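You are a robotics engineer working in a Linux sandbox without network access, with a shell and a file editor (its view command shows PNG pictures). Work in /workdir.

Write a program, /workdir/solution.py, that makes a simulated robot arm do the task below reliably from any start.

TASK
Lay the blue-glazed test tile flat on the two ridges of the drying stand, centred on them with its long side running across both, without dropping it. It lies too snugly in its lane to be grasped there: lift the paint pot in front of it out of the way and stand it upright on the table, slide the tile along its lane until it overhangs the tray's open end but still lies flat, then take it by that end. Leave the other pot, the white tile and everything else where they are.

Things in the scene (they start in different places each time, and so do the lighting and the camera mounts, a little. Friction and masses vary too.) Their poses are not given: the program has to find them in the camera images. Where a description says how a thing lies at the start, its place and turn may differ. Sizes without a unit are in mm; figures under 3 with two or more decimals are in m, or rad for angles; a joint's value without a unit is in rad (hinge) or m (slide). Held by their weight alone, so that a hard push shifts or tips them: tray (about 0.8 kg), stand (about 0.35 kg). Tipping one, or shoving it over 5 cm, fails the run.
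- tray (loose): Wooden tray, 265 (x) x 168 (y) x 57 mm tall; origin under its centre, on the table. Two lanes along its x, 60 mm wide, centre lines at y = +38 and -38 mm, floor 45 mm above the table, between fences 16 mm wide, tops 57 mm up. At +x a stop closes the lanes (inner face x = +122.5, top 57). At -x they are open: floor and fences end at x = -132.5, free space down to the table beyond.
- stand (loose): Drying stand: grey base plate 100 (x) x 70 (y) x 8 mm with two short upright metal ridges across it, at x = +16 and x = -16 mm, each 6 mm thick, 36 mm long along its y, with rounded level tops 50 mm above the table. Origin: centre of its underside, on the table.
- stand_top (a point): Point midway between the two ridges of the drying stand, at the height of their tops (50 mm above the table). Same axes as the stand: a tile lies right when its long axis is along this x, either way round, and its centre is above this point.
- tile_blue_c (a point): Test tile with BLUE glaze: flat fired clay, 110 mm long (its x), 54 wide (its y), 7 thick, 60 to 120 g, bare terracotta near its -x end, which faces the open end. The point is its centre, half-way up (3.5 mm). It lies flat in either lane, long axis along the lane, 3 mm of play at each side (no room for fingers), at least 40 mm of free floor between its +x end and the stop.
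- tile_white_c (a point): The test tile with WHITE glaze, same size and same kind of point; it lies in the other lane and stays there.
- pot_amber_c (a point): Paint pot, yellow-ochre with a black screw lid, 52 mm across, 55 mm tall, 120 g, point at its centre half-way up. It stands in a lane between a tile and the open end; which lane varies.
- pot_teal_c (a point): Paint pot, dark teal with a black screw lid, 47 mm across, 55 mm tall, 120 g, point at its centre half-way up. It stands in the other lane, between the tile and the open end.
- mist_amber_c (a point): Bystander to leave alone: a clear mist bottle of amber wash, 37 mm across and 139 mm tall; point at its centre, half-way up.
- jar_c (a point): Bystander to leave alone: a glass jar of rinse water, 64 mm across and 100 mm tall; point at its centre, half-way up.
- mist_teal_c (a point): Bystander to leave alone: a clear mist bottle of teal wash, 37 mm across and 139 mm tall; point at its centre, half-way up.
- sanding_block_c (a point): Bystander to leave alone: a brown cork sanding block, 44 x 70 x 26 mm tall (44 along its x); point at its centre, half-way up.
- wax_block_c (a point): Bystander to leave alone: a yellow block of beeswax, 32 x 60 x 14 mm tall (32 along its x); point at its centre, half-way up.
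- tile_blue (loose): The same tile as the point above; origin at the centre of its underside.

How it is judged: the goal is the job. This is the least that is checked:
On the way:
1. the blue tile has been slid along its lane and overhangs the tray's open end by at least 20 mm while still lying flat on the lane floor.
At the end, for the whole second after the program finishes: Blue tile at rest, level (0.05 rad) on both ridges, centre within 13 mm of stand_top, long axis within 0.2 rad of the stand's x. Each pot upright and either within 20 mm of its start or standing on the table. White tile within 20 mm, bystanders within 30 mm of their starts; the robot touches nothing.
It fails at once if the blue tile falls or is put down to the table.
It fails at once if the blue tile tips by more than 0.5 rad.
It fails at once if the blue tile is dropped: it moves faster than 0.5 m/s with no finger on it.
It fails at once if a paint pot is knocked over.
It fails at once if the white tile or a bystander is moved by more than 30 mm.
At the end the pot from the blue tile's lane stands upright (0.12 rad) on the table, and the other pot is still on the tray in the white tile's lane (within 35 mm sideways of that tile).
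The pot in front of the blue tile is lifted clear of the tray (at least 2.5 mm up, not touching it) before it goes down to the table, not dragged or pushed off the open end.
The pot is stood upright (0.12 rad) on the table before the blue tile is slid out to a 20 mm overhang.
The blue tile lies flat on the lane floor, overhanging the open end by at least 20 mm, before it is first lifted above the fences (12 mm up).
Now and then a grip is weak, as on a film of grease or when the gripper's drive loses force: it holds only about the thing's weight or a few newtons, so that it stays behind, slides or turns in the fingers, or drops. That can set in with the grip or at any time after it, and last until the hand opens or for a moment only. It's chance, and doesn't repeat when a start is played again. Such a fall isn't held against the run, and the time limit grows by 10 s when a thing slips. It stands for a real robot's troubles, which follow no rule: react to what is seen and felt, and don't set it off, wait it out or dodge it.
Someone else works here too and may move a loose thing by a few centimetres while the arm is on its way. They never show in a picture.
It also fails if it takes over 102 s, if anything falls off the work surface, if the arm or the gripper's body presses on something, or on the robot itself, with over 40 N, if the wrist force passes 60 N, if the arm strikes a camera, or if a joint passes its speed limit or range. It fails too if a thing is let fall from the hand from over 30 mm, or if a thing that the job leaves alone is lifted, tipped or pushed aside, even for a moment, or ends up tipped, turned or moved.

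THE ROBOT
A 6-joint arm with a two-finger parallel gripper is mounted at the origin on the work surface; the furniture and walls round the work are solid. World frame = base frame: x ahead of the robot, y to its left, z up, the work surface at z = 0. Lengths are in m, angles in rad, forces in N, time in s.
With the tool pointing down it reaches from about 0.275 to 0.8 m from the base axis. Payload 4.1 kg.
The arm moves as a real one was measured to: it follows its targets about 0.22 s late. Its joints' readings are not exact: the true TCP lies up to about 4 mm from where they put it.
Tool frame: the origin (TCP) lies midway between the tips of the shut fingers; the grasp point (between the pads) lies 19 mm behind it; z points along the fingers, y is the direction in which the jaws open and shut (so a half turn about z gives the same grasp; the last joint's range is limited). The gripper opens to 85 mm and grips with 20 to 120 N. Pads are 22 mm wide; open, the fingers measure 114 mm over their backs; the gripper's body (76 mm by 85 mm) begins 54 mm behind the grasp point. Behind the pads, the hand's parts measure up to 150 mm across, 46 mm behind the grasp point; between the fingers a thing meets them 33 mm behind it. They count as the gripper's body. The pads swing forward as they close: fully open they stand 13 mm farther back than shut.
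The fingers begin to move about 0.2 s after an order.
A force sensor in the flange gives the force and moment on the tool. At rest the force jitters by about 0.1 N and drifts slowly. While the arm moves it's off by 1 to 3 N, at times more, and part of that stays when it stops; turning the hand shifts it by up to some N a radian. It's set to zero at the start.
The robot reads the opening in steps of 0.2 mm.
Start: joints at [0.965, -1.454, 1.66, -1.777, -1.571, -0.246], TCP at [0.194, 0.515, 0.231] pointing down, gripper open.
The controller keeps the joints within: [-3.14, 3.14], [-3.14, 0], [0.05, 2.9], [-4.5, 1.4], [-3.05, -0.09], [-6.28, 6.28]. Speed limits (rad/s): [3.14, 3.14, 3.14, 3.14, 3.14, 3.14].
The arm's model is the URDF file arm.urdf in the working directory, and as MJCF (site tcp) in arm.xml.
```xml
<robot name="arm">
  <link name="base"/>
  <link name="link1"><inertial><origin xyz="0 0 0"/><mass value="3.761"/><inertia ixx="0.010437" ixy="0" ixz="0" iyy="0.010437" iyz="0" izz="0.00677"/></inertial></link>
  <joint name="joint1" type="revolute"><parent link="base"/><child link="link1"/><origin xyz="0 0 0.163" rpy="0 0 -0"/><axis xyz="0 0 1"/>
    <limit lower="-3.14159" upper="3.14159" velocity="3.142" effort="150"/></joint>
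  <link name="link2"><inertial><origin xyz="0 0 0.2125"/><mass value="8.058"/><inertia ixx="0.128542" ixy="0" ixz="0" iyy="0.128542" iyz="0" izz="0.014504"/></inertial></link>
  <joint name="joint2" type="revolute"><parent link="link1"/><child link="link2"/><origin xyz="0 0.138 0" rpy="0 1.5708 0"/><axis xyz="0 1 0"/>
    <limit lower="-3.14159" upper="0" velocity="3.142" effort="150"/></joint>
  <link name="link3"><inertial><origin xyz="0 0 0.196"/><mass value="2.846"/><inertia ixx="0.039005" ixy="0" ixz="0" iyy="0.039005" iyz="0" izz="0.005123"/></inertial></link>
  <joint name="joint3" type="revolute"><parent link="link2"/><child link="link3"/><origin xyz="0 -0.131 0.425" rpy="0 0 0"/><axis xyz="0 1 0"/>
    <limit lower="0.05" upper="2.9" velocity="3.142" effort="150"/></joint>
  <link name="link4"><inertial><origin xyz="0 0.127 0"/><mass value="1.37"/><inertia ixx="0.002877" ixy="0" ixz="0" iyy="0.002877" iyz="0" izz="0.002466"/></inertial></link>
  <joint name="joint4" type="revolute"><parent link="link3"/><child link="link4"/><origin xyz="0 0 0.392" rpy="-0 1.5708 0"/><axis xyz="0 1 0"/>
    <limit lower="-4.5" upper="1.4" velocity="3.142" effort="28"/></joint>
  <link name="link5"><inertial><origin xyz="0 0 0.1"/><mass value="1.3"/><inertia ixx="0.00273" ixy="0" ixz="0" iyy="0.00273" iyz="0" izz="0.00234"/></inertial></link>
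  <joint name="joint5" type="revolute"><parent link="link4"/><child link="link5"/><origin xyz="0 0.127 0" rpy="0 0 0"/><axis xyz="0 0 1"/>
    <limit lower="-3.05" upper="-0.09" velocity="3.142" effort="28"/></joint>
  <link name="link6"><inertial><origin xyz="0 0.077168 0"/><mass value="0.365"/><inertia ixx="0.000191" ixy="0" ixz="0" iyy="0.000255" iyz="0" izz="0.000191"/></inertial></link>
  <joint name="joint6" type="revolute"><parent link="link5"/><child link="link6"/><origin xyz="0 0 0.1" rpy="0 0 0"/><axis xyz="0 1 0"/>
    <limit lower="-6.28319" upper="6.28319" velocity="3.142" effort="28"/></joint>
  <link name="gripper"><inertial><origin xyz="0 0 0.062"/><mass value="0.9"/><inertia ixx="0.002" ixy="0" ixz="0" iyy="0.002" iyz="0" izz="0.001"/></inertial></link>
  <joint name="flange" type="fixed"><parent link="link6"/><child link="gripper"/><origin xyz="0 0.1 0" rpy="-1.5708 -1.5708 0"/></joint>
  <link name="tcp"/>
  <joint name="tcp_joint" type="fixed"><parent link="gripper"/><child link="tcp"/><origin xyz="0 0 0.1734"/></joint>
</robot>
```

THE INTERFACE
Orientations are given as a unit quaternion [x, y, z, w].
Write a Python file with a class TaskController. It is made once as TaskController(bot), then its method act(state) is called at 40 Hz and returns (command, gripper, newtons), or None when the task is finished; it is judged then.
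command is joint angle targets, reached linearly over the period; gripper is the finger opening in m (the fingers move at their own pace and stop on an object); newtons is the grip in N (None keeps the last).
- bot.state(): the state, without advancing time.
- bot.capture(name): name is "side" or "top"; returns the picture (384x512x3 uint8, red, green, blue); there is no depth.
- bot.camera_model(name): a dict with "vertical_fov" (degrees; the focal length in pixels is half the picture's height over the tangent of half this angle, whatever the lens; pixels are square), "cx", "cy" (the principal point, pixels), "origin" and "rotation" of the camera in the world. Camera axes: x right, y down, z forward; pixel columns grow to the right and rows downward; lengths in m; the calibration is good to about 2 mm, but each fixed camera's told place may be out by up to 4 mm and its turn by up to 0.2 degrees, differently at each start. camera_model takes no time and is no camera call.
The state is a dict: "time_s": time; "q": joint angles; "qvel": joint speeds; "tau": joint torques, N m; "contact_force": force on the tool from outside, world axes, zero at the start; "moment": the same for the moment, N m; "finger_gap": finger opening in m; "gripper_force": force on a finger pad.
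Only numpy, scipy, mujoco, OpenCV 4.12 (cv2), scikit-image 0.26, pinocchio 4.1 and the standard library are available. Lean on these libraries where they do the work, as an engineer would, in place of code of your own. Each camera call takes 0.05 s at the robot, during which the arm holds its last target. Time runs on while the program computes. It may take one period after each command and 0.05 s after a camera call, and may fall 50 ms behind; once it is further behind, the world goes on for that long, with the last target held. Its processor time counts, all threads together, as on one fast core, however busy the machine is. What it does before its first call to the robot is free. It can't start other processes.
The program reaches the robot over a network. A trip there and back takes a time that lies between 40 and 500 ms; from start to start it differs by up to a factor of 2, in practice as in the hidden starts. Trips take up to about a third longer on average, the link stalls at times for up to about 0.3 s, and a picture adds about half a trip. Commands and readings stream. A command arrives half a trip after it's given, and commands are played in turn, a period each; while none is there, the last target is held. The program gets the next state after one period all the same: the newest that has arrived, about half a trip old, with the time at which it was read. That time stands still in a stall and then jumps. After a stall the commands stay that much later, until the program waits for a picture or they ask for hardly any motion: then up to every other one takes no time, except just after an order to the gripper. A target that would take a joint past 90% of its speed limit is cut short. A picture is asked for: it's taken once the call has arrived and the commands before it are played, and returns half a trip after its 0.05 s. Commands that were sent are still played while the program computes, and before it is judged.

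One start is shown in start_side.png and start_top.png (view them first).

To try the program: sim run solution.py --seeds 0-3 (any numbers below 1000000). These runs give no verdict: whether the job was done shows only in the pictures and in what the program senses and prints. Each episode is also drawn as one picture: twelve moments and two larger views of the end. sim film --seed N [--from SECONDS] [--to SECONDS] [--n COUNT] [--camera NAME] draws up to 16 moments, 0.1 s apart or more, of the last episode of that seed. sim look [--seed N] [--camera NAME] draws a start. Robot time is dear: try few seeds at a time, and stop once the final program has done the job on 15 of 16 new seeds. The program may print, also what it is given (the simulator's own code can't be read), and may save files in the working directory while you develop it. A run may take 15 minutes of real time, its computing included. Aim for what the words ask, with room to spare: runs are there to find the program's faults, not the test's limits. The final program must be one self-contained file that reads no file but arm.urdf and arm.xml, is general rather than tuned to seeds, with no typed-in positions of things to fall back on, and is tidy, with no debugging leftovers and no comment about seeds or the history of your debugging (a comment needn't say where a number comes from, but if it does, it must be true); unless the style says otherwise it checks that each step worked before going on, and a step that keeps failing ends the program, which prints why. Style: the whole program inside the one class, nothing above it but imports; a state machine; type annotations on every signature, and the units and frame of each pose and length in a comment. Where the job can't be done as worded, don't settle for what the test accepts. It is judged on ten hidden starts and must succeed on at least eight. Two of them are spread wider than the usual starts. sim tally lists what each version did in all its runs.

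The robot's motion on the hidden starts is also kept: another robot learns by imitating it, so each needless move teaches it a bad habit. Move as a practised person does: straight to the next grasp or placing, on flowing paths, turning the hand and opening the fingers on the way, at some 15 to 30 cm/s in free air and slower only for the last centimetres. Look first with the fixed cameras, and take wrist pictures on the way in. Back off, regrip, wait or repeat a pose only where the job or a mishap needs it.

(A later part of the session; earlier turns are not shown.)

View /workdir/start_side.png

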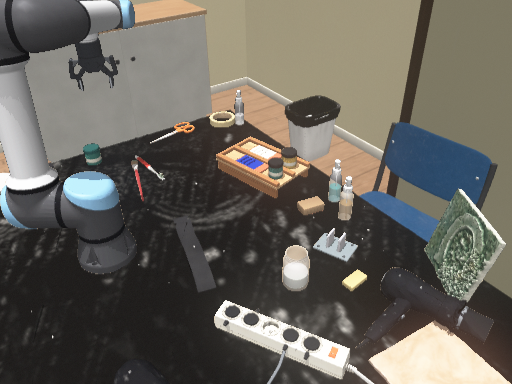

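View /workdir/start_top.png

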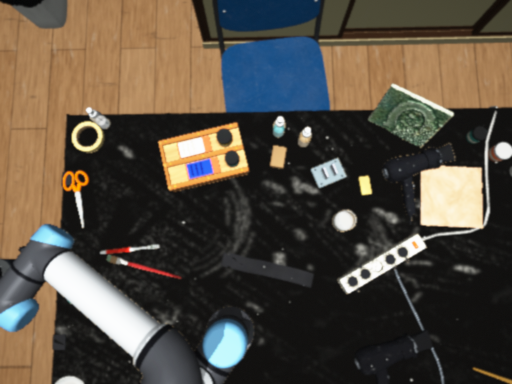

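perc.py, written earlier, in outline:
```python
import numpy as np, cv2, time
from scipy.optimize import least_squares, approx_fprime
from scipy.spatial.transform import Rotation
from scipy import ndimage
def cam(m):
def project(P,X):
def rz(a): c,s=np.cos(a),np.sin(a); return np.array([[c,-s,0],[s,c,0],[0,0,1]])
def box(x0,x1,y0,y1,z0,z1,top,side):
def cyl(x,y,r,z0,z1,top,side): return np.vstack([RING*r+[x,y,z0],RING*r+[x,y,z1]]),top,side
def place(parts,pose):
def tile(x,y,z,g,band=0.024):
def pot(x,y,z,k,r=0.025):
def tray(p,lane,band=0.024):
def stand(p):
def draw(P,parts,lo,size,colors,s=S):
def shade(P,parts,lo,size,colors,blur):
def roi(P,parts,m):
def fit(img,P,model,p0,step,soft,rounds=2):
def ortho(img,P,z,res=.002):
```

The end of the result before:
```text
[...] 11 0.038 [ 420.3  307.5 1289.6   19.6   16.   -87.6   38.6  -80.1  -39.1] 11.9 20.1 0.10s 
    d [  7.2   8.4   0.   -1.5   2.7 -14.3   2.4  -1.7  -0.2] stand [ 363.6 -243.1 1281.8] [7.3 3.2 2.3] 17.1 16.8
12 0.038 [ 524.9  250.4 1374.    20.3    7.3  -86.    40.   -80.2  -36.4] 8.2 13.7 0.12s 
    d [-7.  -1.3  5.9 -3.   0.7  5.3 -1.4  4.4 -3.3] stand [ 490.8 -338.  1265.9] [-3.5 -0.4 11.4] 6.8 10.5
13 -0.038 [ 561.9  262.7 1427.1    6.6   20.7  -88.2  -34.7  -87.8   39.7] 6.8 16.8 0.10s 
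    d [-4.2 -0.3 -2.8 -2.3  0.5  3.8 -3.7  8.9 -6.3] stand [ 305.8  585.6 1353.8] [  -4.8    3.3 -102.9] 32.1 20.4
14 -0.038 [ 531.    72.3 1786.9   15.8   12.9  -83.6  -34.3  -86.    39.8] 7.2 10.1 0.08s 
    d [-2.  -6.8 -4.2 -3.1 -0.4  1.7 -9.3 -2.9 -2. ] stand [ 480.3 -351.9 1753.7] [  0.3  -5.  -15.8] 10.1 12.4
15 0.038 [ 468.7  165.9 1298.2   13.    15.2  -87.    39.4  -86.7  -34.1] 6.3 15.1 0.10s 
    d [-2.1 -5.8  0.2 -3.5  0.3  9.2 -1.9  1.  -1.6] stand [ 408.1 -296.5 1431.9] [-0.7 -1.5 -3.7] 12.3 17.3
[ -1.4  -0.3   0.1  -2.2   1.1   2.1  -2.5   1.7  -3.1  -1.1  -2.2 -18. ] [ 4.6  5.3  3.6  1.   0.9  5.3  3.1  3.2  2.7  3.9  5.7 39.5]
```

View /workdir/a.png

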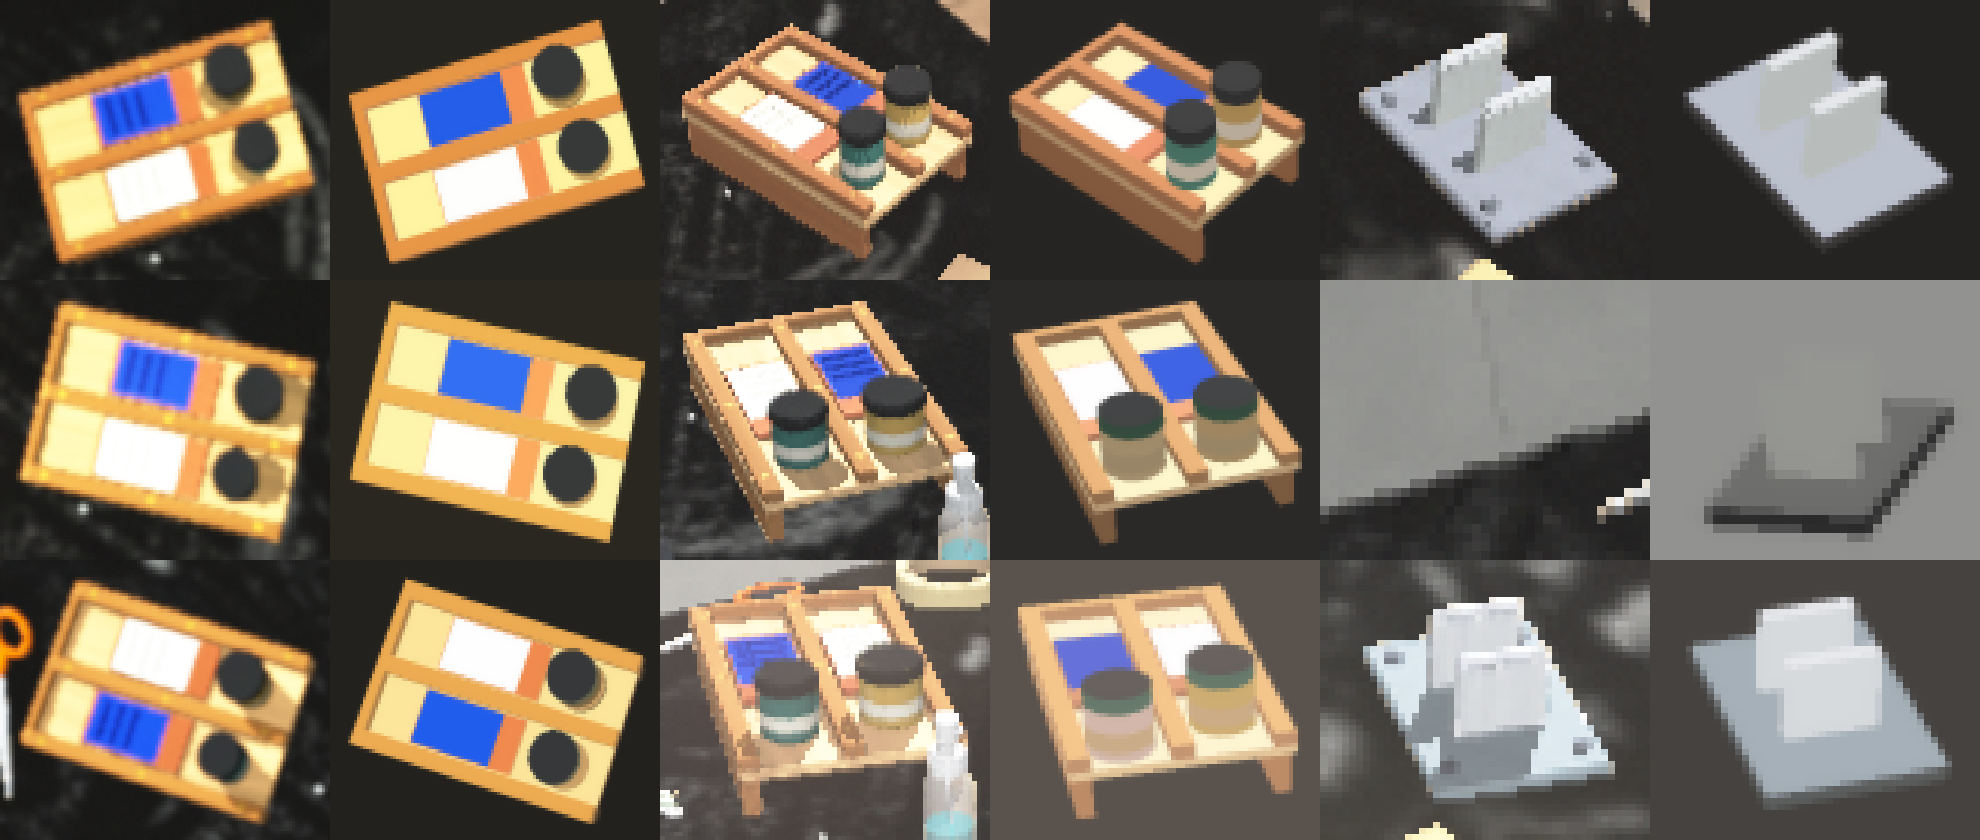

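```bash
cd /workdir; cat > exp.py <<'E'
import sys; sys.path.insert(0,'/workdir')
import numpy as np, mujoco, pickle, time, cv2
from perc import *
class TaskController:
    def __init__(s,bot):
        s.m=mujoco.MjModel.from_xml_path('arm.xml'); s.d=mujoco.MjData(s.m); s.bot=bot; s.g=s.run(); s.log=[]; s.pics=[]; s.grip=.085; s.N=40; s.tag=''
    def fk(s,q):
        s.d.qpos[:]=q; mujoco.mj_kinematics(s.m,s.d); return s.d.site_xpos[0].copy(),s.d.site_xmat[0].reshape(3,3).copy()
    def ik(s,p):
        c,n=np.cos(p[3]),np.sin(p[3]); Rt=np.array([[-n,c,0],[c,n,0],[0,0,-1]]); q=s.q.copy(); J=np.zeros((6,6))
        for _ in range(3):
            x,R=s.fk(q); mujoco.mj_comPos(s.m,s.d); mujoco.mj_jacSite(s.m,s.d,J[:3],J[3:],0)
            q+=np.linalg.solve(J,np.r_[p[:3]-x,Rotation.from_matrix(Rt@R.T).as_rotvec()])
        return q
    def go(s,p,T):
        p0=s.p.copy(); n=int(T*40)
        for k in range(1,n+1):
            u=k/n; s.p=p0+(np.array(p)-p0)*(u**3*(10-15*u+6*u*u)); yield
    def wait(s,T):
        for _ in range(int(T*40)): yield
    def pic(s): s.pics.append((s.bot.capture('side'),s.bot.capture('top')))
    def act(s,st):
        s.st=st
        try: next(s.g)
        except StopIteration:
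            pickle.dump((s.log,s.pics),open('exp.pkl','wb')); return None
        s.q=s.ik(s.p); s.log.append(dict(st,cmd=s.p.copy(),x=s.fk(st['q'])[0],tag=s.tag,grip=s.grip)); return s.q,s.grip,s.N
    def run(s):
        s.q=s.st['q'].copy(); x,R=s.fk(s.q); s.p=np.r_[x,np.arctan2(R[1,1],R[0,1])]; print(s.p)
        T=np.array([.4553,.1354,0]); a=1.8385; L=-.038; W=lambda x,y,z: T+rz(a)@[x,y,z]
        yaw=a+np.pi*np.round((s.p[3]-a)/np.pi)
        yield from s.go([*W(-.0794,L,.125),yaw],2.2); s.pic()
        yield from s.go([*W(-.0794,L,.060),yaw],1); s.tag='close'; s.grip=0; yield from s.wait(1.5); s.tag='lift'
        yield from s.go([*W(-.0794,L,.135),yaw],.8); yield from s.wait(.5); s.pic()
        yield from s.go([*W(-.0794,-.14,.09),yaw],1); yield from s.go([*W(-.0794,-.14,.022),yaw],1);yield from s.wait(.5); s.tag='set'
        while s.st['contact_force'][2]<6 and s.p[2]>.008: s.p[2]-=.003/40; yield
        s.p[2]+=.001; s.tag='open'; s.grip=.085; yield from s.wait(1)
        yield from s.go([*W(-.0794,-.14,.12),yaw],.8); s.grip=0; s.tag='shut'
        yield from s.go([*W(.094,L,.09),yaw],1.2); s.pic()
        yield from s.go([*W(.094,L,.052),yaw],.8); yield from s.wait(.5); s.tag='touch'; f0=s.st['contact_force'][2]
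        while s.st['contact_force'][2]<f0+6 and s.p[2]>.038: s.p[2]-=.003/40; yield
        z=s.fk(s.st['q'])[0][2]; yield from s.wait(.6); s.tag='push'
        yield from s.go([*W(.094,L,z+.0025),yaw],.3)
        yield from s.go([*W(-.052,L,z+.0025),yaw],1.6); yield from s.wait(.4); s.pic()
        yield from s.go([*W(-.048,L,.125),yaw],.8); s.grip=.085; yaw+=np.pi/2
        yield from s.go([*W(-.154,L,.11),yaw],1.2); s.pic()
        yield from s.go([*W(-.154,L,z-.011),yaw],1); s.tag='close2'; s.grip=0; s.N=60; yield from s.wait(1.5); s.pic(); s.tag='lift2'
        yield from s.go([*W(-.154,L,z+.02),yaw],.6); yield from s.wait(.4); s.pic()
        yield from s.go([*W(-.154,L,.17),yaw],.8)
        b=1.5027; c=np.array([.4321,-.434,0])+rz(b)@[-.036,0,0]; yaw+=b-a
        yield from s.go([c[0],c[1],.17,yaw],2.2); yield from s.go([c[0],c[1],z+.02,yaw],1); yield from s.wait(.4); s.pic()
        yield from s.go([c[0],c[1],z-.002,yaw],.6); yield from s.wait(.5); s.tag='lay'; f0=s.st['contact_force'][2]
        while s.st['contact_force'][2]<f0+4 and s.p[2]>z-.010: s.p[2]-=.003/40; yield
        s.tag='open2'; s.grip=.085; yield from s.wait(1); yield from s.go([c[0],c[1],.13,yaw],1); s.pic()
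E
sim run exp.py --seeds 1
cat > pl.py <<'E'
import pickle,numpy as np,cv2
log,pics=pickle.load(open('exp.pkl','rb'))
np.set_printoptions(precision=1,suppress=True,linewidth=200)
last=None;k=0
for i,l in enumerate(log):
    if l['tag']!=last: k=0; last=l['tag']
    if (l['tag'] in('set','touch','lay') and k%4==0) or (l['tag'] in('close','open','close2','open2','shut') and k%4==0 and k<50) or (l['tag'] in ('push','lift2','lift') and k%10==0 and k<100):
        print(l['tag'],k,'%.3f'%l['time_s'],l['cmd'][:3]*1e3,l['x']*1e3,l['contact_force'],l['moment']*1e3,'%.1f %.1f'%(l['finger_gap']*1e3,l['gripper_force']))
    k+=1
ims=[cv2.resize(p[0][80:240,150:310] if i<7 else p[0][160:320,290:450],None,fx=2.5,fy=2.5,interpolation=cv2.INTER_CUBIC) for i,p in enumerate(pics)]
ims+=[0*ims[0]]*(10-len(ims))
tops=[cv2.resize(p[1][60:320,120:380],(400,400),interpolation=cv2.INTER_CUBIC) for p in pics]; tops+=[0*ims[0]]*(10-len(tops))
cv2.imwrite('a.png',np.vstack([np.hstack(x) for x in(ims[:5],ims[5:],tops[:5],tops[5:])])[...,::-1])
E
python pl.py
```

View /workdir/a.png

```text
seed 1: ran (40.24 s)
  peaks (forces smoothed over 0.04 s; joint_speed as a share of its limit): {'wrist_N': 22.57, 'joint_speed': 0.79}
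  printed:
    [ 0.19363252  0.51476927  0.23130534 -0.35980065]
seed 1 drawn, picture: /workdir/pics/film_33_1.png
1 run
close 0 3.567 [512.9  68.9  60. ] [513.1  68.9  75.5] [-3.7 -0.6 -0.5] [-19.9  14.4  -7.2] 85.0 0.0
close 4 3.667 [512.9  68.9  60. ] [513.   68.9  68.2] [-3.7 -0.3 -0.2] [-14.1  16.1 -11. ] 85.0 0.0
close 8 3.767 [512.9  68.9  60. ] [513.   68.9  63.8] [-3.5  0.1 -0.5] [-19.9  25.9  -7.6] 85.0 0.0
close 12 3.858 [512.9  68.9  60. ] [512.9  68.9  61.7] [-3.5 -0.2  0. ] [-21.5  21.5  -4.3] 85.0 0.0
close 16 3.967 [512.9  68.9  60. ] [512.9  68.9  60.7] [-3.3 -0.3  0.3] [-29.4  13.4  -4.2] 76.3 0.0
close 20 4.042 [512.9  68.9  60. ] [512.9  68.9  60.3] [-3.7 -0.1  0.4] [-19.3  17.7  -5.9] 65.8 0.0
close 24 4.175 [512.9  68.9  60. ] [513.1  68.9  60.3] [-5.  -0.1  6.8] [ 41.7 337.4  -3.6] 48.8 40.0
close 28 4.267 [512.9  68.9  60. ] [513.2  68.9  60.3] [-4.8 -0.2  5.3] [ 28.  300.5  -3.2] 48.8 40.4
close 32 4.350 [512.9  68.9  60. ] [513.2  68.9  60.3] [-5.1 -0.   5.7] [ 41.5 313.5  -9.3] 48.8 40.4
close 36 4.450 [512.9  68.9  60. ] [513.2  68.9  60.3] [-5.1 -0.3  5.6] [ 37.4 346.4 -19. ] 48.8 40.4
close 40 4.567 [512.9  68.9  60. ] [513.2  68.9  60.3] [-5.1 -0.1  5.6] [ 38.1 354.3  -4.5] 48.8 40.4
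close 44 4.658 [512.9  68.9  60. ] [513.2  68.9  60.3] [-5.  -0.3  5.5] [ 39.1 339.8 -11.1] 48.8 40.4
close 48 4.767 [512.9  68.9  60. ] [513.2  68.9  60.3] [-5.   0.1  5.6] [ 47.7 353.4 -11.2] 48.8 40.4
lift 0 5.067 [512.9  68.9  60. ] [513.2  68.9  60.3] [-5.1 -0.4  5.8] [ 51.1 355.8 -11. ] 48.8 40.4
lift 10 5.292 [512.9  68.9  76.9] [513.2  68.9  60.3] [-5.  -0.2  5.2] [ 43.1 294.3 -13. ] 48.8 40.4
lift 20 5.567 [512.9  68.9 118.1] [512.8  68.9  68.6] [-2.6 -0.1 -1.9] [-18.9  30.9  -7.2] 48.8 41.4
lift 30 5.817 [512.9  68.9 135. ] [513.3  68.8 101.3] [-3.8 -0.3 -2. ] [-19.1  35.9 -10.6] 48.8 41.4
lift 40 6.058 [512.9  68.9 135. ] [513.3  68.9 127.8] [-3.1 -0.7 -0.8] [-20.8  26.9 -14.8] 48.8 41.4
lift 50 6.300 [512.9  68.9 135. ] [513.   68.9 134. ] [-3.7 -0.4 -1.8] [-28.3  38.7  -3.6] 48.8 41.4
lift 60 6.983 [520.7  71.  131.4] [512.9  68.9 134.9] [-3.7 -0.3 -1.8] [-26.8  27.3  -6.8] 48.8 41.4
lift 70 7.233 [557.5  81.1 114.6] [516.7  69.9 133.2] [-4.3 -1.  -1.2] [-42.5 103.8  -6.4] 48.8 41.4
lift 80 7.467 [598.4  92.3  95.9] [539.7  76.  123.2] [-4.  -1.1 -0.2] [-41.4  93.5 -13.2] 48.8 41.4
lift 90 7.733 [611.3  95.9  90. ] [581.4  87.4 104.2] [-3.7 -0.8 -0.4] [ -6.5 -22.1 -15.4] 48.8 41.4
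set 0 9.283 [611.3  95.9  21.9] [611.2  95.9  22.2] [-3.3 -0.4 -0.7] [-16.8  15.5  -9.1] 48.8 41.4
set 4 9.383 [611.3  95.9  21.6] [611.2  95.9  22. ] [-3.7 -0.5 -0.6] [-9.3 27.2 -1.1] 48.8 41.4
set 8 9.475 [611.3  95.9  21.3] [611.2  95.9  21.9] [-3.4 -0.5 -0.5] [-14.3  17.1  -4.9] 48.8 41.4
set 12 9.583 [611.3  95.9  21. ] [611.2  95.9  21.8] [-3.5 -0.4 -0.6] [-26.8  19.5  -6.7] 48.8 41.4
set 16 9.683 [611.3  95.9  20.7] [611.2  95.9  21.6] [-3.4 -0.4 -0.6] [-28.    6.5 -18.3] 48.8 41.4
set 20 9.775 [611.3  95.9  20.4] [611.2  95.9  21.4] [-3.6 -0.4 -0.4] [-30.1  11.1 -10.5] 48.8 41.4
set 24 9.875 [611.3  95.9  20.1] [611.2  95.9  21.1] [-3.6 -0.3 -0.5] [-18.9  17.9 -15.8] 48.8 41.4
set 28 9.983 [611.3  95.9  19.8] [611.2  95.9  20.8] [-3.6 -0.3 -0.7] [-25.2  19.7  -6.2] 48.8 41.4
set 32 10.075 [611.3  95.9  19.5] [611.2  95.9  20.5] [-3.5 -0.6 -0.6] [-23.2  18.8 -10.4] 48.8 41.4
set 36 10.183 [611.3  95.9  19.2] [611.2  95.9  20.2] [-3.4 -0.4 -0.4] [-20.4  17.8   2.3] 48.8 41.4
set 40 10.275 [611.3  95.9  18.9] [611.2  95.9  19.9] [-3.4 -0.7 -0.9] [-28.7  17.6  -8.2] 48.8 41.4
set 44 10.383 [611.3  95.9  18.6] [611.2  95.9  19.6] [-3.3 -0.6 -0.6] [-10.2  21.6  -8.4] 48.8 41.4
set 48 10.483 [611.3  95.9  18.3] [611.2  95.9  19.3] [-3.3 -0.5 -0.4] [-28.7  14.6 -15. ] 48.8 41.4
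set 52 10.583 [611.3  95.9  18. ] [611.2  95.9  19. ] [-3.3 -0.5 -0.6] [-19.7  15.3 -16.7] 48.8 41.4
set 56 10.675 [611.3  95.9  17.7] [611.2  95.9  18.7] [-3.4 -0.5 -0.7] [-17.6  25.   -8.1] 48.8 41.4
set 60 10.758 [611.3  95.9  17.4] [611.2  95.9  18.5] [-3.5 -0.5 -0.8] [-20.9  21.5 -13.3] 48.8 41.4
set 64 10.883 [611.3  95.9  17.1] [611.2  95.9  18.1] [-2.9 -0.6 -0.5] [-27.3  14.8 -15.8] 48.8 41.4
set 68 10.983 [611.3  95.9  16.8] [611.2  95.9  17.8] [-3.2 -0.5 -0.6] [-18.3  18.  -18.1] 48.8 41.4
set 72 11.075 [611.3  95.9  16.5] [611.2  95.9  17.5] [-3.1 -0.4 -0.7] [-22.1   8.2  -2.4] 48.8 41.4
set 76 11.183 [611.3  95.9  16.2] [611.2  95.9  17.2] [-3.1 -0.4 -0.7] [-12.7  16.8  -2.5] 48.8 41.4
set 80 11.275 [611.3  95.9  15.9] [611.2  95.9  16.9] [-3.3 -0.5 -0.8] [-25.6  11.8  -9.4] 48.8 41.4
set 84 11.383 [611.3  95.9  15.6] [611.2  95.9  16.6] [-3.  -0.6 -0.7] [-17.5  20.4 -13.1] 48.8 41.4
set 88 11.475 [611.3  95.9  15.3] [611.2  95.9  16.3] [-3.2 -0.8 -0.8] [-24.4  24.3 -10.2] 48.8 41.4
set 92 11.583 [611.3  95.9  15. ] [611.2  95.9  16. ] [-3.  -0.6 -0.7] [-8.8 21.6 -0.6] 48.8 41.4
set 96 11.675 [611.3  95.9  14.7] [611.2  95.9  15.7] [-3.1 -0.8 -0.8] [-21.2  11.8  -3.3] 48.8 41.4
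set 100 11.775 [611.3  95.9  14.4] [611.2  95.9  15.4] [-3.2 -0.5 -0.8] [-23.3  30.8 -17.4] 48.8 41.4
set 104 11.883 [611.3  95.9  14.1] [611.4  95.9  15.3] [-4.5 -0.6  3.5] [-12.4 273.7 -17.4] 48.8 41.3
open 0 11.958 [611.3  95.9  15. ] [611.5  95.9  15.3] [-5.  -0.8  6. ] [  5.7 399.6  -6.7] 48.8 41.4
open 4 12.058 [611.3  95.9  15. ] [611.6  95.9  15.2] [-5.8 -0.7  9.1] [ 37.2 577.  -11.2] 48.8 41.5
open 8 12.158 [611.3  95.9  15. ] [611.8  95.9  15.2] [-6.1 -0.7 10.9] [ 60.8 668.8  -2.4] 48.8 41.6
open 12 12.258 [611.3  95.9  15. ] [611.7  95.9  15.3] [-3.6 -0.5  6.3] [58.2 61.8 -2.1] 48.8 41.6
open 16 12.350 [611.3  95.9  15. ] [611.4  95.9  14.9] [-3.2 -1.   0.3] [-26.9  37.6  -7.7] 57.1 0.0
open 20 12.450 [611.3  95.9  15. ] [611.3  95.9  14.9] [-3.3 -0.9  0.5] [-29.3  26.  -13.3] 71.4 0.0
open 24 12.558 [611.3  95.9  15. ] [611.3  95.9  14.9] [-3.2 -0.8  0.5] [-18.3  11.8 -10.5] 84.6 0.0
open 28 12.658 [611.3  95.9  15. ] [611.3  95.9  15. ] [-3.5 -0.8  0.4] [-14.1   6.7  -7.8] 85.0 0.0
open 32 12.758 [611.3  95.9  15. ] [611.3  95.9  15. ] [-3.4 -0.6  0.5] [-21.2  16.2 -14.1] 85.0 0.0
open 36 12.858 [611.3  95.9  15. ] [611.3  95.9  15. ] [-3.5 -0.7  0.6] [-18.5  18.3  -1.8] 85.0 0.0
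open 40 12.958 [611.3  95.9  15. ] [611.3  95.9  15. ] [-3.4 -0.8  0.5] [-13.2   6.6  -9.2] 85.0 0.0
open 44 13.058 [611.3  95.9  18.1] [611.3  95.9  15. ] [-3.5 -0.9  0.5] [-8.  11.6 -4.3] 85.0 0.0
open 48 13.158 [611.3  95.9  29.6] [611.3  95.9  15. ] [-3.5 -0.8  0.5] [-36.2  20.1 -16.8] 85.0 0.0
shut 0 13.733 [611.3  95.9 120. ] [612.   95.8  76.4] [-3.3 -0.4 -0.2] [-25.9  24.4 -13.8] 85.0 0.0
shut 4 13.858 [609.9  97.2 119.7] [612.1  95.8  98.9] [-3.3 -0.3 -0.4] [-18.5  30.8  -7.9] 85.0 0.0
shut 8 13.958 [604.3 102.7 118.5] [611.9  95.8 110.2] [-3.7 -0.   0.6] [-9.9 24.2 -2. ] 85.0 0.0
shut 12 14.058 [593.  113.6 116.2] [611.4  96.1 115.8] [-3.1 -0.6 -0. ] [-33.6  19.9  -5.5] 85.0 0.0
shut 16 14.150 [576.5 129.8 112.7] [609.8  97.4 117.8] [-2.5 -1.   0. ] [-68.7 -23.6 -15.4] 73.9 0.0
shut 20 14.258 [555.9 149.7 108.5] [605.  102.1 117.9] [-2.9 -1.8  0.7] [-83.1 -55.2 -13. ] 58.6 0.0
shut 24 14.350 [533.6 171.5 103.8] [597.2 109.8 116.7] [-2.6 -1.5  0.5] [-104.2  -50.9  -17.7] 44.7 0.0
shut 28 14.458 [511.8 192.6  99.3] [582.9 124.1 113.9] [-2.9 -0.4 -0.3] [-86.8 -43.4  -8.1] 27.7 0.0
shut 32 14.567 [493.  210.9  95.4] [563.9 143.1 110.1] [-3.3 -0.8 -0.4] [-58.8 -17.6 -18.8] 10.7 0.0
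shut 36 14.658 [479.  224.5  92.5] [545.5 161.4 106.3] [-2.6 -1.   0.1] [ -9.1   8.  -23.3] 0.2 0.0
shut 40 14.758 [470.6 232.6  90.7] [524.9 181.6 102. ] [-2.9 -0.2 -0.2] [ 13.   40.2 -21.7] 0.0 0.0
shut 44 14.858 [467.4 235.8  90.1] [505.8 200.1  98. ] [-3.5 -0.5  0.7] [39.5 75.9 -7.2] 0.0 0.0
shut 48 14.958 [467.1 236.1  90. ] [490.1 215.   94.8] [-3.9 -0.9 -0.3] [ 63.   96.  -16.7] 0.0 0.0
touch 0 16.667 [467.1 236.1  51.9] [467.1 236.1  52.4] [-3.6 -0.4  0.5] [-17.6   7.   -9.4] 0.0 0.0
touch 4 16.758 [467.1 236.1  51.6] [467.1 236.1  52.2] [-3.6 -0.5  0.6] [-9.   1.2 -9.9] 0.0 0.0
touch 8 16.883 [467.1 236.1  51.3] [467.1 236.1  52. ] [-3.6 -0.6  0.5] [-15.1  12.5 -19.4] 0.0 0.0
touch 12 16.983 [467.1 236.1  51. ] [467.1 236.1  51.9] [-3.7 -0.6  0.7] [ -7.7   5.3 -12.5] 0.0 0.0
touch 16 17.083 [467.1 236.1  50.7] [467.1 236.1  51.7] [-3.7 -0.6  0.7] [ -7.4  17.  -14.4] 0.0 0.0
touch 20 17.192 [467.1 236.1  50.4] [467.1 236.1  51.4] [-3.6 -0.2  0.4] [0.2 4.7 1.1] 0.0 0.0
touch 24 17.283 [467.1 236.1  50.1] [467.1 236.1  51.2] [-3.4 -0.3  0.7] [-13.6  14.4  -5. ] 0.0 0.0
touch 28 17.375 [467.1 236.1  49.8] [467.1 236.1  50.9] [-3.6 -0.5  0.3] [-8.8 20.8 -1.5] 0.0 0.0
touch 32 17.483 [467.1 236.1  49.5] [467.1 236.1  50.6] [-3.5 -0.3  0.5] [-6.  13.8 -4.3] 0.0 0.0
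touch 36 17.583 [467.1 236.1  49.2] [467.1 236.1  50.3] [-3.3 -0.4  0.5] [-10.3  21.3  -7.9] 0.0 0.0
touch 40 17.692 [467.1 236.1  48.9] [467.1 236.1  50. ] [-3.4 -0.1  0.3] [-10.    7.5 -17.8] 0.0 0.0
touch 44 17.792 [467.1 236.1  48.6] [467.1 236.1  49.7] [-3.4 -0.2  0.4] [-12.8  11.9  -4.2] 0.0 0.0
touch 48 17.883 [467.1 236.1  48.3] [467.1 236.1  49.5] [-3.3 -0.2  0.8] [-8.1  7.5 -2.5] 0.0 0.0
touch 52 17.983 [467.1 236.1  48. ] [467.1 236.1  49.2] [-3.6 -0.2  0.4] [-7.6  5.3 -9.5] 0.0 0.0
touch 56 18.075 [467.1 236.1  47.7] [467.1 236.1  48.9] [-3.5 -0.1  0.7] [-12.3   1.8  -2.6] 0.0 0.0
touch 60 18.183 [467.1 236.1  47.4] [467.1 236.1  48.6] [-3.5 -0.4  0.8] [-8.  11.  -9.7] 0.0 0.0
touch 64 18.275 [467.1 236.1  47.1] [467.1 236.1  48.3] [-3.3 -0.5  0.6] [-17.2  13.2  -9.2] 0.0 0.0
touch 68 18.383 [467.1 236.1  46.8] [467.1 236.1  48. ] [-3.6 -0.3  0.7] [-19.1   5.2 -16.1] 0.0 0.0
touch 72 18.483 [467.1 236.1  46.5] [467.1 236.1  47.7] [-3.6 -0.6  0.7] [ -7.4  12.2 -10.9] 0.0 0.0
touch 76 18.583 [467.1 236.1  46.2] [467.1 236.1  47.4] [-3.5 -0.6  0.6] [-13.5  28.6 -16.2] 0.0 0.0
touch 80 18.683 [467.1 236.1  45.9] [467.1 236.1  47.1] [-3.3 -0.6  0.7] [-7.8  5.7 -6.8] 0.0 0.0
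touch 84 18.758 [467.1 236.1  45.6] [467.1 236.1  46.9] [-3.4 -0.8  0.5] [-27.9  18.3 -20.1] 0.0 0.0
touch 88 18.875 [467.1 236.1  45.3] [467.1 236.1  46.5] [-3.5 -0.8  0.5] [-21.2   1.1 -20.3] 0.0 0.0
touch 92 18.983 [467.1 236.1  45.1] [467.1 236.1  46.4] [-6.8 -1.9  7.3] [-299.   921.   -17.6] 0.0 3.4
touch 96 19.083 [467.1 236.1  45.1] [467.2 236.1  46.3] [-8.5 -2.5 12. ] [-470.1 1411.2   -9. ] 0.0 5.7
touch 100 19.192 [467.1 236.1  45.1] [467.3 236.2  46.2] [-9.7 -2.9 16.5] [-580.3 1730.3  -24.1] 0.0 8.0
touch 104 19.283 [467.1 236.1  45.1] [467.5 236.2  46.2] [-10.5  -3.1  19.1] [-641.8 1932.6   -4.7] 0.0 9.4
touch 108 19.383 [467.1 236.1  45.1] [467.5 236.2  46.2] [-10.7  -3.3  20.6] [-680.8 2037.2  -11.2] 0.0 10.0
touch 112 19.483 [467.1 236.1  45.1] [467.6 236.2  46.2] [-10.8  -3.6  21. ] [-690.1 2103.3  -10.4] 0.0 10.3
push 0 19.575 [467.1 236.1  45.1] [467.6 236.2  46.2] [-10.8  -3.3  21.3] [-701.7 2098.   -17.6] 0.0 10.4
push 10 19.833 [467.1 236.1  48.8] [467.6 236.2  46.2] [-10.   -3.1  19.1] [-629.2 1849.5  -23.3] 0.0 9.4
push 20 20.083 [467.9 233.   48.9] [467.1 236.1  47.5] [-3.7 -0.7  0.1] [ -7.9  22.7 -15.8] 0.0 0.0
push 30 20.342 [473.2 213.7  48.9] [467.6 234.4  48.7] [-3.5  0.1 -0.3] [ 11.   28.8 -10.7] 0.0 0.0
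push 40 20.592 [483.  178.   48.9] [471.2 221.4  48.9] [-3.7 -0.3  0.2] [ 36.2  23.5 -11.6] 0.0 0.0
push 50 20.833 [494.1 137.7  48.9] [478.9 194.   48.9] [-3.8 -0.   0.1] [96.  54.   0.1] -0.0 0.1
push 60 21.083 [502.3 107.7  48.9] [489.5 156.   48.9] [-3.9 -0.2 -0.3] [43.7 35.6 -2.8] -0.0 0.1
push 70 21.333 [505.5  95.9  48.9] [498.9 121.3  48.9] [-3.5  0.1  0. ] [12.5 34.3 -7.6] -0.0 0.1
push 80 21.583 [505.7  95.3  48.9] [504.1 101.4  48.9] [-3.4 -0.2  0.1] [20.  32.  -0.9] -0.0 0.1
push 90 21.817 [505.7  95.3  48.9] [505.5  96.2  48.9] [-3.3  0.4  0.4] [57.7 36.9 -2.2] -0.0 0.1
close2 0 25.758 [532.7  -3.1  35.4] [532.9  -3.1  53.2] [ 1.5  2.1 -0.2] [  5.1  -5.1 -27.2] 85.0 0.0
close2 4 25.850 [532.7  -3.1  35.4] [532.8  -3.1  45.4] [2.1 2.3 0. ] [ -4.4   1.1 -22. ] 85.0 0.0
close2 8 25.958 [532.7  -3.1  35.4] [532.7  -3.1  39.8] [2.  2.  0.3] [  2.6   2.2 -34.3] 85.0 0.0
close2 12 26.033 [532.7  -3.1  35.4] [532.6  -3.1  37.7] [1.7 1.7 0.4] [  4.8  -1.8 -21.5] 85.0 0.0
close2 16 26.158 [532.7  -3.1  35.4] [532.7  -3.1  36.1] [1.4 1.8 0.2] [  7.1   1.9 -19.9] 76.0 0.0
close2 20 26.258 [532.7  -3.1  35.4] [532.7  -3.1  35.7] [1.7 2.2 0.2] [ -6.6 -11.4 -18.5] 62.2 0.0
close2 24 26.358 [532.7  -3.1  35.4] [532.9  -3.1  35.7] [-0.6  2.5  7.4] [231.3 622.9  32.1] 52.4 60.6
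close2 28 26.467 [532.7  -3.1  35.4] [532.9  -3.1  35.8] [-0.8  2.4  7.1] [179.6 624.6  44.4] 52.4 60.6
close2 32 26.558 [532.7  -3.1  35.4] [532.9  -3.1  35.8] [-0.9  2.2  7.2] [177.8 650.1  33.6] 52.4 60.6
close2 36 26.642 [532.7  -3.1  35.4] [532.9  -3.1  35.8] [-0.9  2.2  7.4] [183.7 655.1  41.8] 52.4 60.6
close2 40 26.758 [532.7  -3.1  35.4] [532.9  -3.1  35.8] [-1.   2.3  7.4] [185.3 679.4  47.9] 52.4 60.6
close2 44 26.800 [532.7  -3.1  35.4] [532.9  -3.1  35.8] [-1.1  2.1  7.5] [180.9 684.3  43.6] 52.4 60.6
close2 48 26.958 [532.7  -3.1  35.4] [532.9  -3.1  35.8] [-0.9  2.2  7.4] [190.3 675.6  39.7] 52.4 60.6
lift2 0 27.250 [532.7  -3.1  35.4] [532.9  -3.1  35.8] [-1.   2.3  7.6] [197.  667.5  45.7] 52.4 60.6
lift2 10 27.908 [532.7  -3.1  48.5] [532.9  -3.1  35.8] [-0.5  2.3  6.5] [169.6 547.8  35.5] 52.4 60.7
lift2 20 28.150 [532.7  -3.1  65.9] [532.7  -3.   42.2] [ 3.   2.8 -1.9] [   6.2 -314.2  -52. ] 52.4 62.2
lift2 30 28.350 [532.7  -3.1  66.4] [532.8  -3.1  56.6] [ 2.1  1.8 -0.9] [-47.9 -11.9 -27.2] 52.4 62.2
lift2 40 28.658 [532.7  -3.1  66.4] [532.7  -3.1  65.5] [ 1.6  2.  -1.5] [-52.4   1.3 -27.1] 52.4 62.2
lift2 50 29.333 [532.7  -3.1  89.7] [532.6  -3.1  66.4] [ 1.7  2.  -1.8] [-54.6 -15.2 -31.2] 52.4 62.2
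lift2 60 29.592 [532.7  -3.1 146.6] [532.6  -3.1  80.3] [ 2.3  2.  -2.4] [-53.   -8.3 -18.6] 52.4 62.2
lift2 70 29.833 [532.7  -3.1 170. ] [533.4  -3.3 125.2] [ 1.7  2.2 -0.9] [-47.1 -19.7 -25.7] 52.4 62.2
lift2 80 30.083 [531.7  -7.3 170. ] [533.2  -3.2 161.4] [ 1.6  2.1 -0.4] [-43.4  -8.1 -20.5] 52.4 62.2
lift2 90 30.325 [525.4 -36.1 170. ] [532.3  -4.9 168.9] [ 1.7  2.8 -1.2] [  0.9 -17.6 -25.7] 52.4 62.2
lay 0 35.025 [ 429.7 -469.9   44.3] [ 429.6 -469.9   44.5] [ 0.9  0.7 -0.2] [-38.    9.4  -7.7] 52.4 62.2
lay 4 35.117 [ 429.7 -469.9   44. ] [ 429.6 -469.9   44.4] [ 1.   0.7 -0.2] [-44.    5.2 -17.9] 52.4 62.2
lay 8 35.225 [ 429.7 -469.9   43.7] [ 429.6 -469.9   44.3] [ 0.9  0.9 -0.1] [-37.2  22.3 -16.1] 52.4 62.2
lay 12 35.333 [ 429.7 -469.9   43.4] [ 429.6 -469.9   44.2] [ 0.9  0.7 -0.1] [-44.1   5.7  -6. ] 52.4 62.2
lay 16 35.400 [ 429.7 -469.9   43.1] [ 429.6 -469.9   44.1] [ 0.8  0.9 -0.2] [-38.3  13.8  -0.1] 52.4 62.2
lay 20 35.525 [ 429.7 -469.9   42.8] [ 429.6 -469.9   43.8] [ 1.   0.9 -0.1] [-35.9   9.5  -4.3] 52.4 62.2
lay 24 35.625 [ 429.7 -469.9   42.5] [ 429.6 -469.9   43.5] [ 0.8  0.8 -0.1] [-45.6  14.8  -2.3] 52.4 62.2
lay 28 35.733 [ 429.7 -469.9   42.2] [ 429.6 -469.9   43.1] [ 0.8  0.9 -0.2] [-45.1  13.3 -12.6] 52.4 62.2
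lay 32 35.825 [ 429.7 -469.9   41.9] [ 429.6 -469.9   42.9] [ 0.7  1.1 -0. ] [-43.3   7.1 -12.2] 52.4 62.2
lay 36 35.925 [ 429.7 -469.9   41.6] [ 429.6 -469.9   42.6] [0.7 1.  0.1] [-39.4   9.9  -2.1] 52.4 62.2
lay 40 36.025 [ 429.7 -469.9   41.3] [ 429.6 -469.9   42.3] [ 0.6  0.9 -0. ] [-34.6   6.6  -7.3] 52.4 62.2
lay 44 36.125 [ 429.7 -469.9   41. ] [ 429.6 -469.9   42. ] [ 0.7  0.8 -0.1] [-43.7  19.4 -16.4] 52.4 62.2
lay 48 36.217 [ 429.7 -469.9   40.7] [ 429.6 -469.9   41.7] [ 0.6  1.  -0.2] [-48.2  23.    3. ] 52.4 62.2
lay 52 36.325 [ 429.7 -469.9   40.4] [ 429.6 -469.9   41.4] [0.4 0.9 1. ] [28.4 61.1  8.2] 52.4 62.3
lay 56 36.433 [ 429.7 -469.9   40.1] [ 429.7 -470.    41.2] [0.1 1.4 3.2] [216.  163.6  -1.4] 52.4 62.5
open2 0 36.458 [ 429.7 -469.9   40.1] [ 429.7 -470.    41.2] [-0.1  1.7  3.9] [257.  181.   11.5] 52.4 62.6
open2 4 36.542 [ 429.7 -469.9   40.1] [ 429.7 -470.    41.1] [-0.5  2.3  5.5] [394.2 264.5  27.8] 52.4 62.7
open2 8 36.650 [ 429.7 -469.9   40.1] [ 429.8 -470.1   40.9] [-0.6  2.7  7.4] [557.5 363.7  34.3] 52.4 62.9
open2 12 36.750 [ 429.7 -469.9   40.1] [ 429.8 -470.1   40.9] [-0.6  2.6  8.9] [613.4 356.4  22.8] 52.4 63.0
open2 16 36.850 [ 429.7 -469.9   40.1] [ 429.7 -470.    40.4] [0.7 0.9 0.6] [  7.   16.4 -11.3] 61.8 0.0
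open2 20 36.942 [ 429.7 -469.9   40.1] [ 429.7 -469.9   40.1] [0.4 0.7 0.9] [-8.9 10.6 -5.5] 74.6 0.0
open2 24 37.050 [ 429.7 -469.9   40.1] [ 429.7 -469.9   40.1] [0.7 0.6 0.9] [-9.8  7.4 -8.5] 85.0 0.0
open2 28 37.150 [ 429.7 -469.9   40.1] [ 429.7 -469.9   40.1] [0.8 0.6 0.8] [  0.3   8.7 -17.8] 85.0 0.0
open2 32 37.233 [ 429.7 -469.9   40.1] [ 429.7 -469.9   40.1] [0.5 0.7 1. ] [-5.4 10.1  0.6] 85.0 0.0
open2 36 37.350 [ 429.7 -469.9   40.1] [ 429.7 -469.9   40.1] [0.8 0.5 0.9] [  1.6   2.6 -10.1] 85.0 0.0
open2 40 37.442 [ 429.7 -469.9   40.1] [ 429.7 -469.9   40.1] [0.7 0.8 0.8] [ -4.3   4.  -15.7] 85.0 0.0
open2 44 37.550 [ 429.7 -469.9   41.5] [ 429.7 -469.9   40.1] [0.7 0.6 0.9] [ 9.8  8.9 -0.1] 85.0 0.0
open2 48 37.642 [ 429.7 -469.9   47.2] [ 429.6 -469.9   40.1] [0.9 0.6 0.7] [ 0.5  7.  -3.7] 85.0 0.0
```

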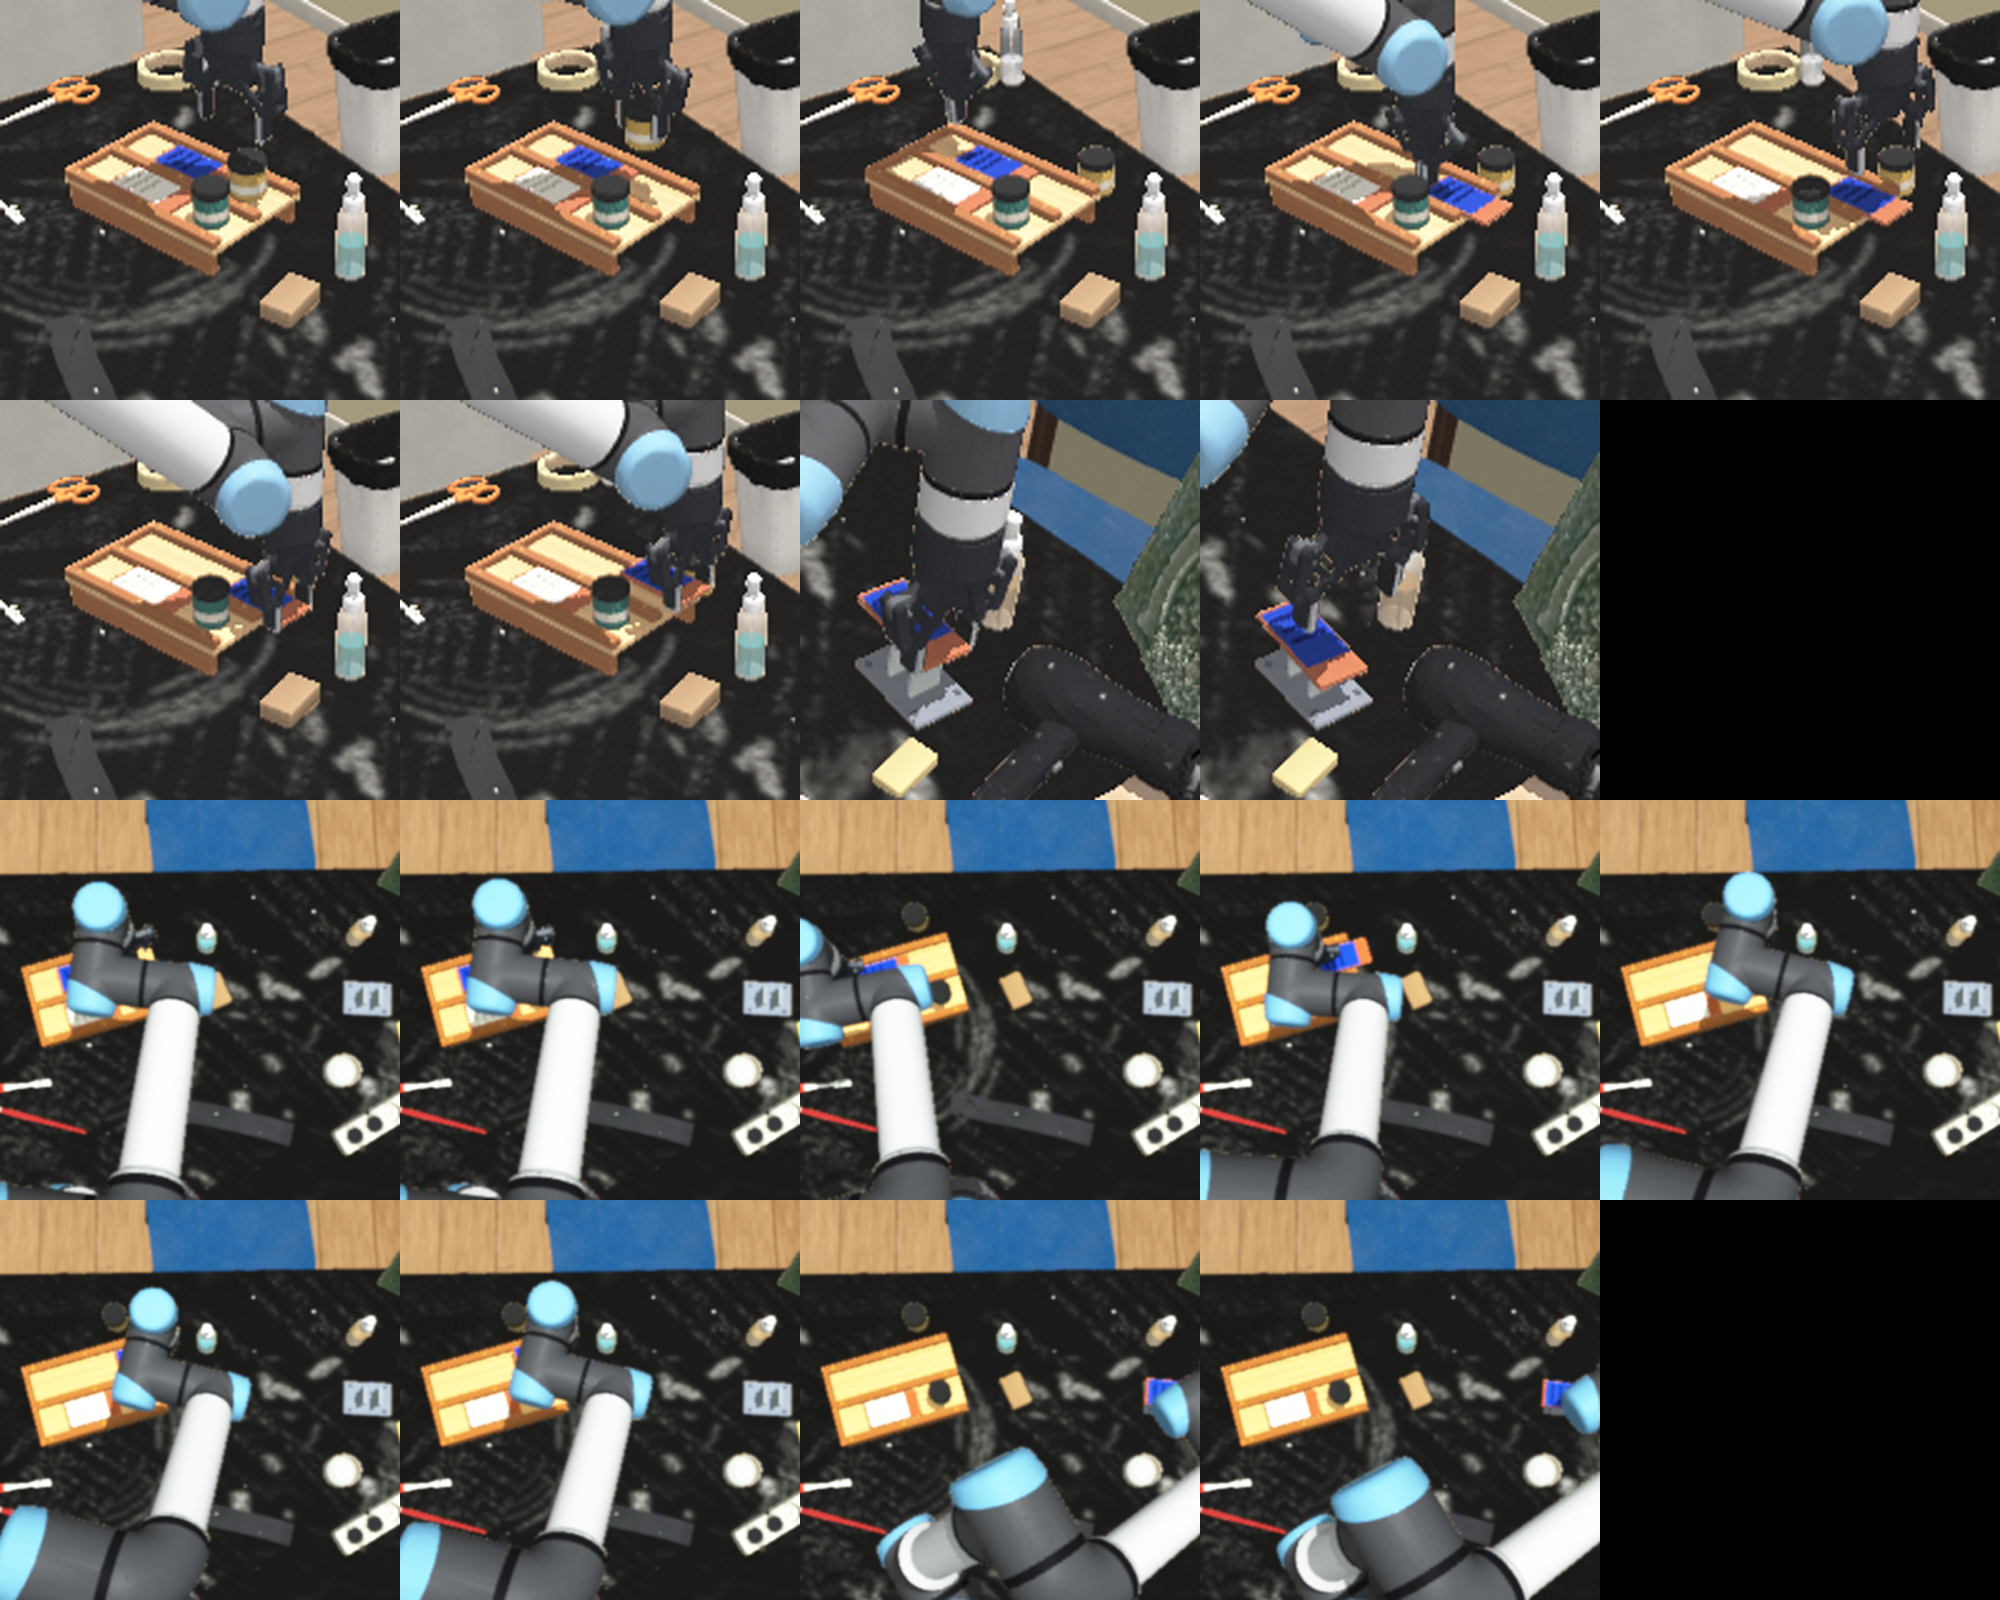

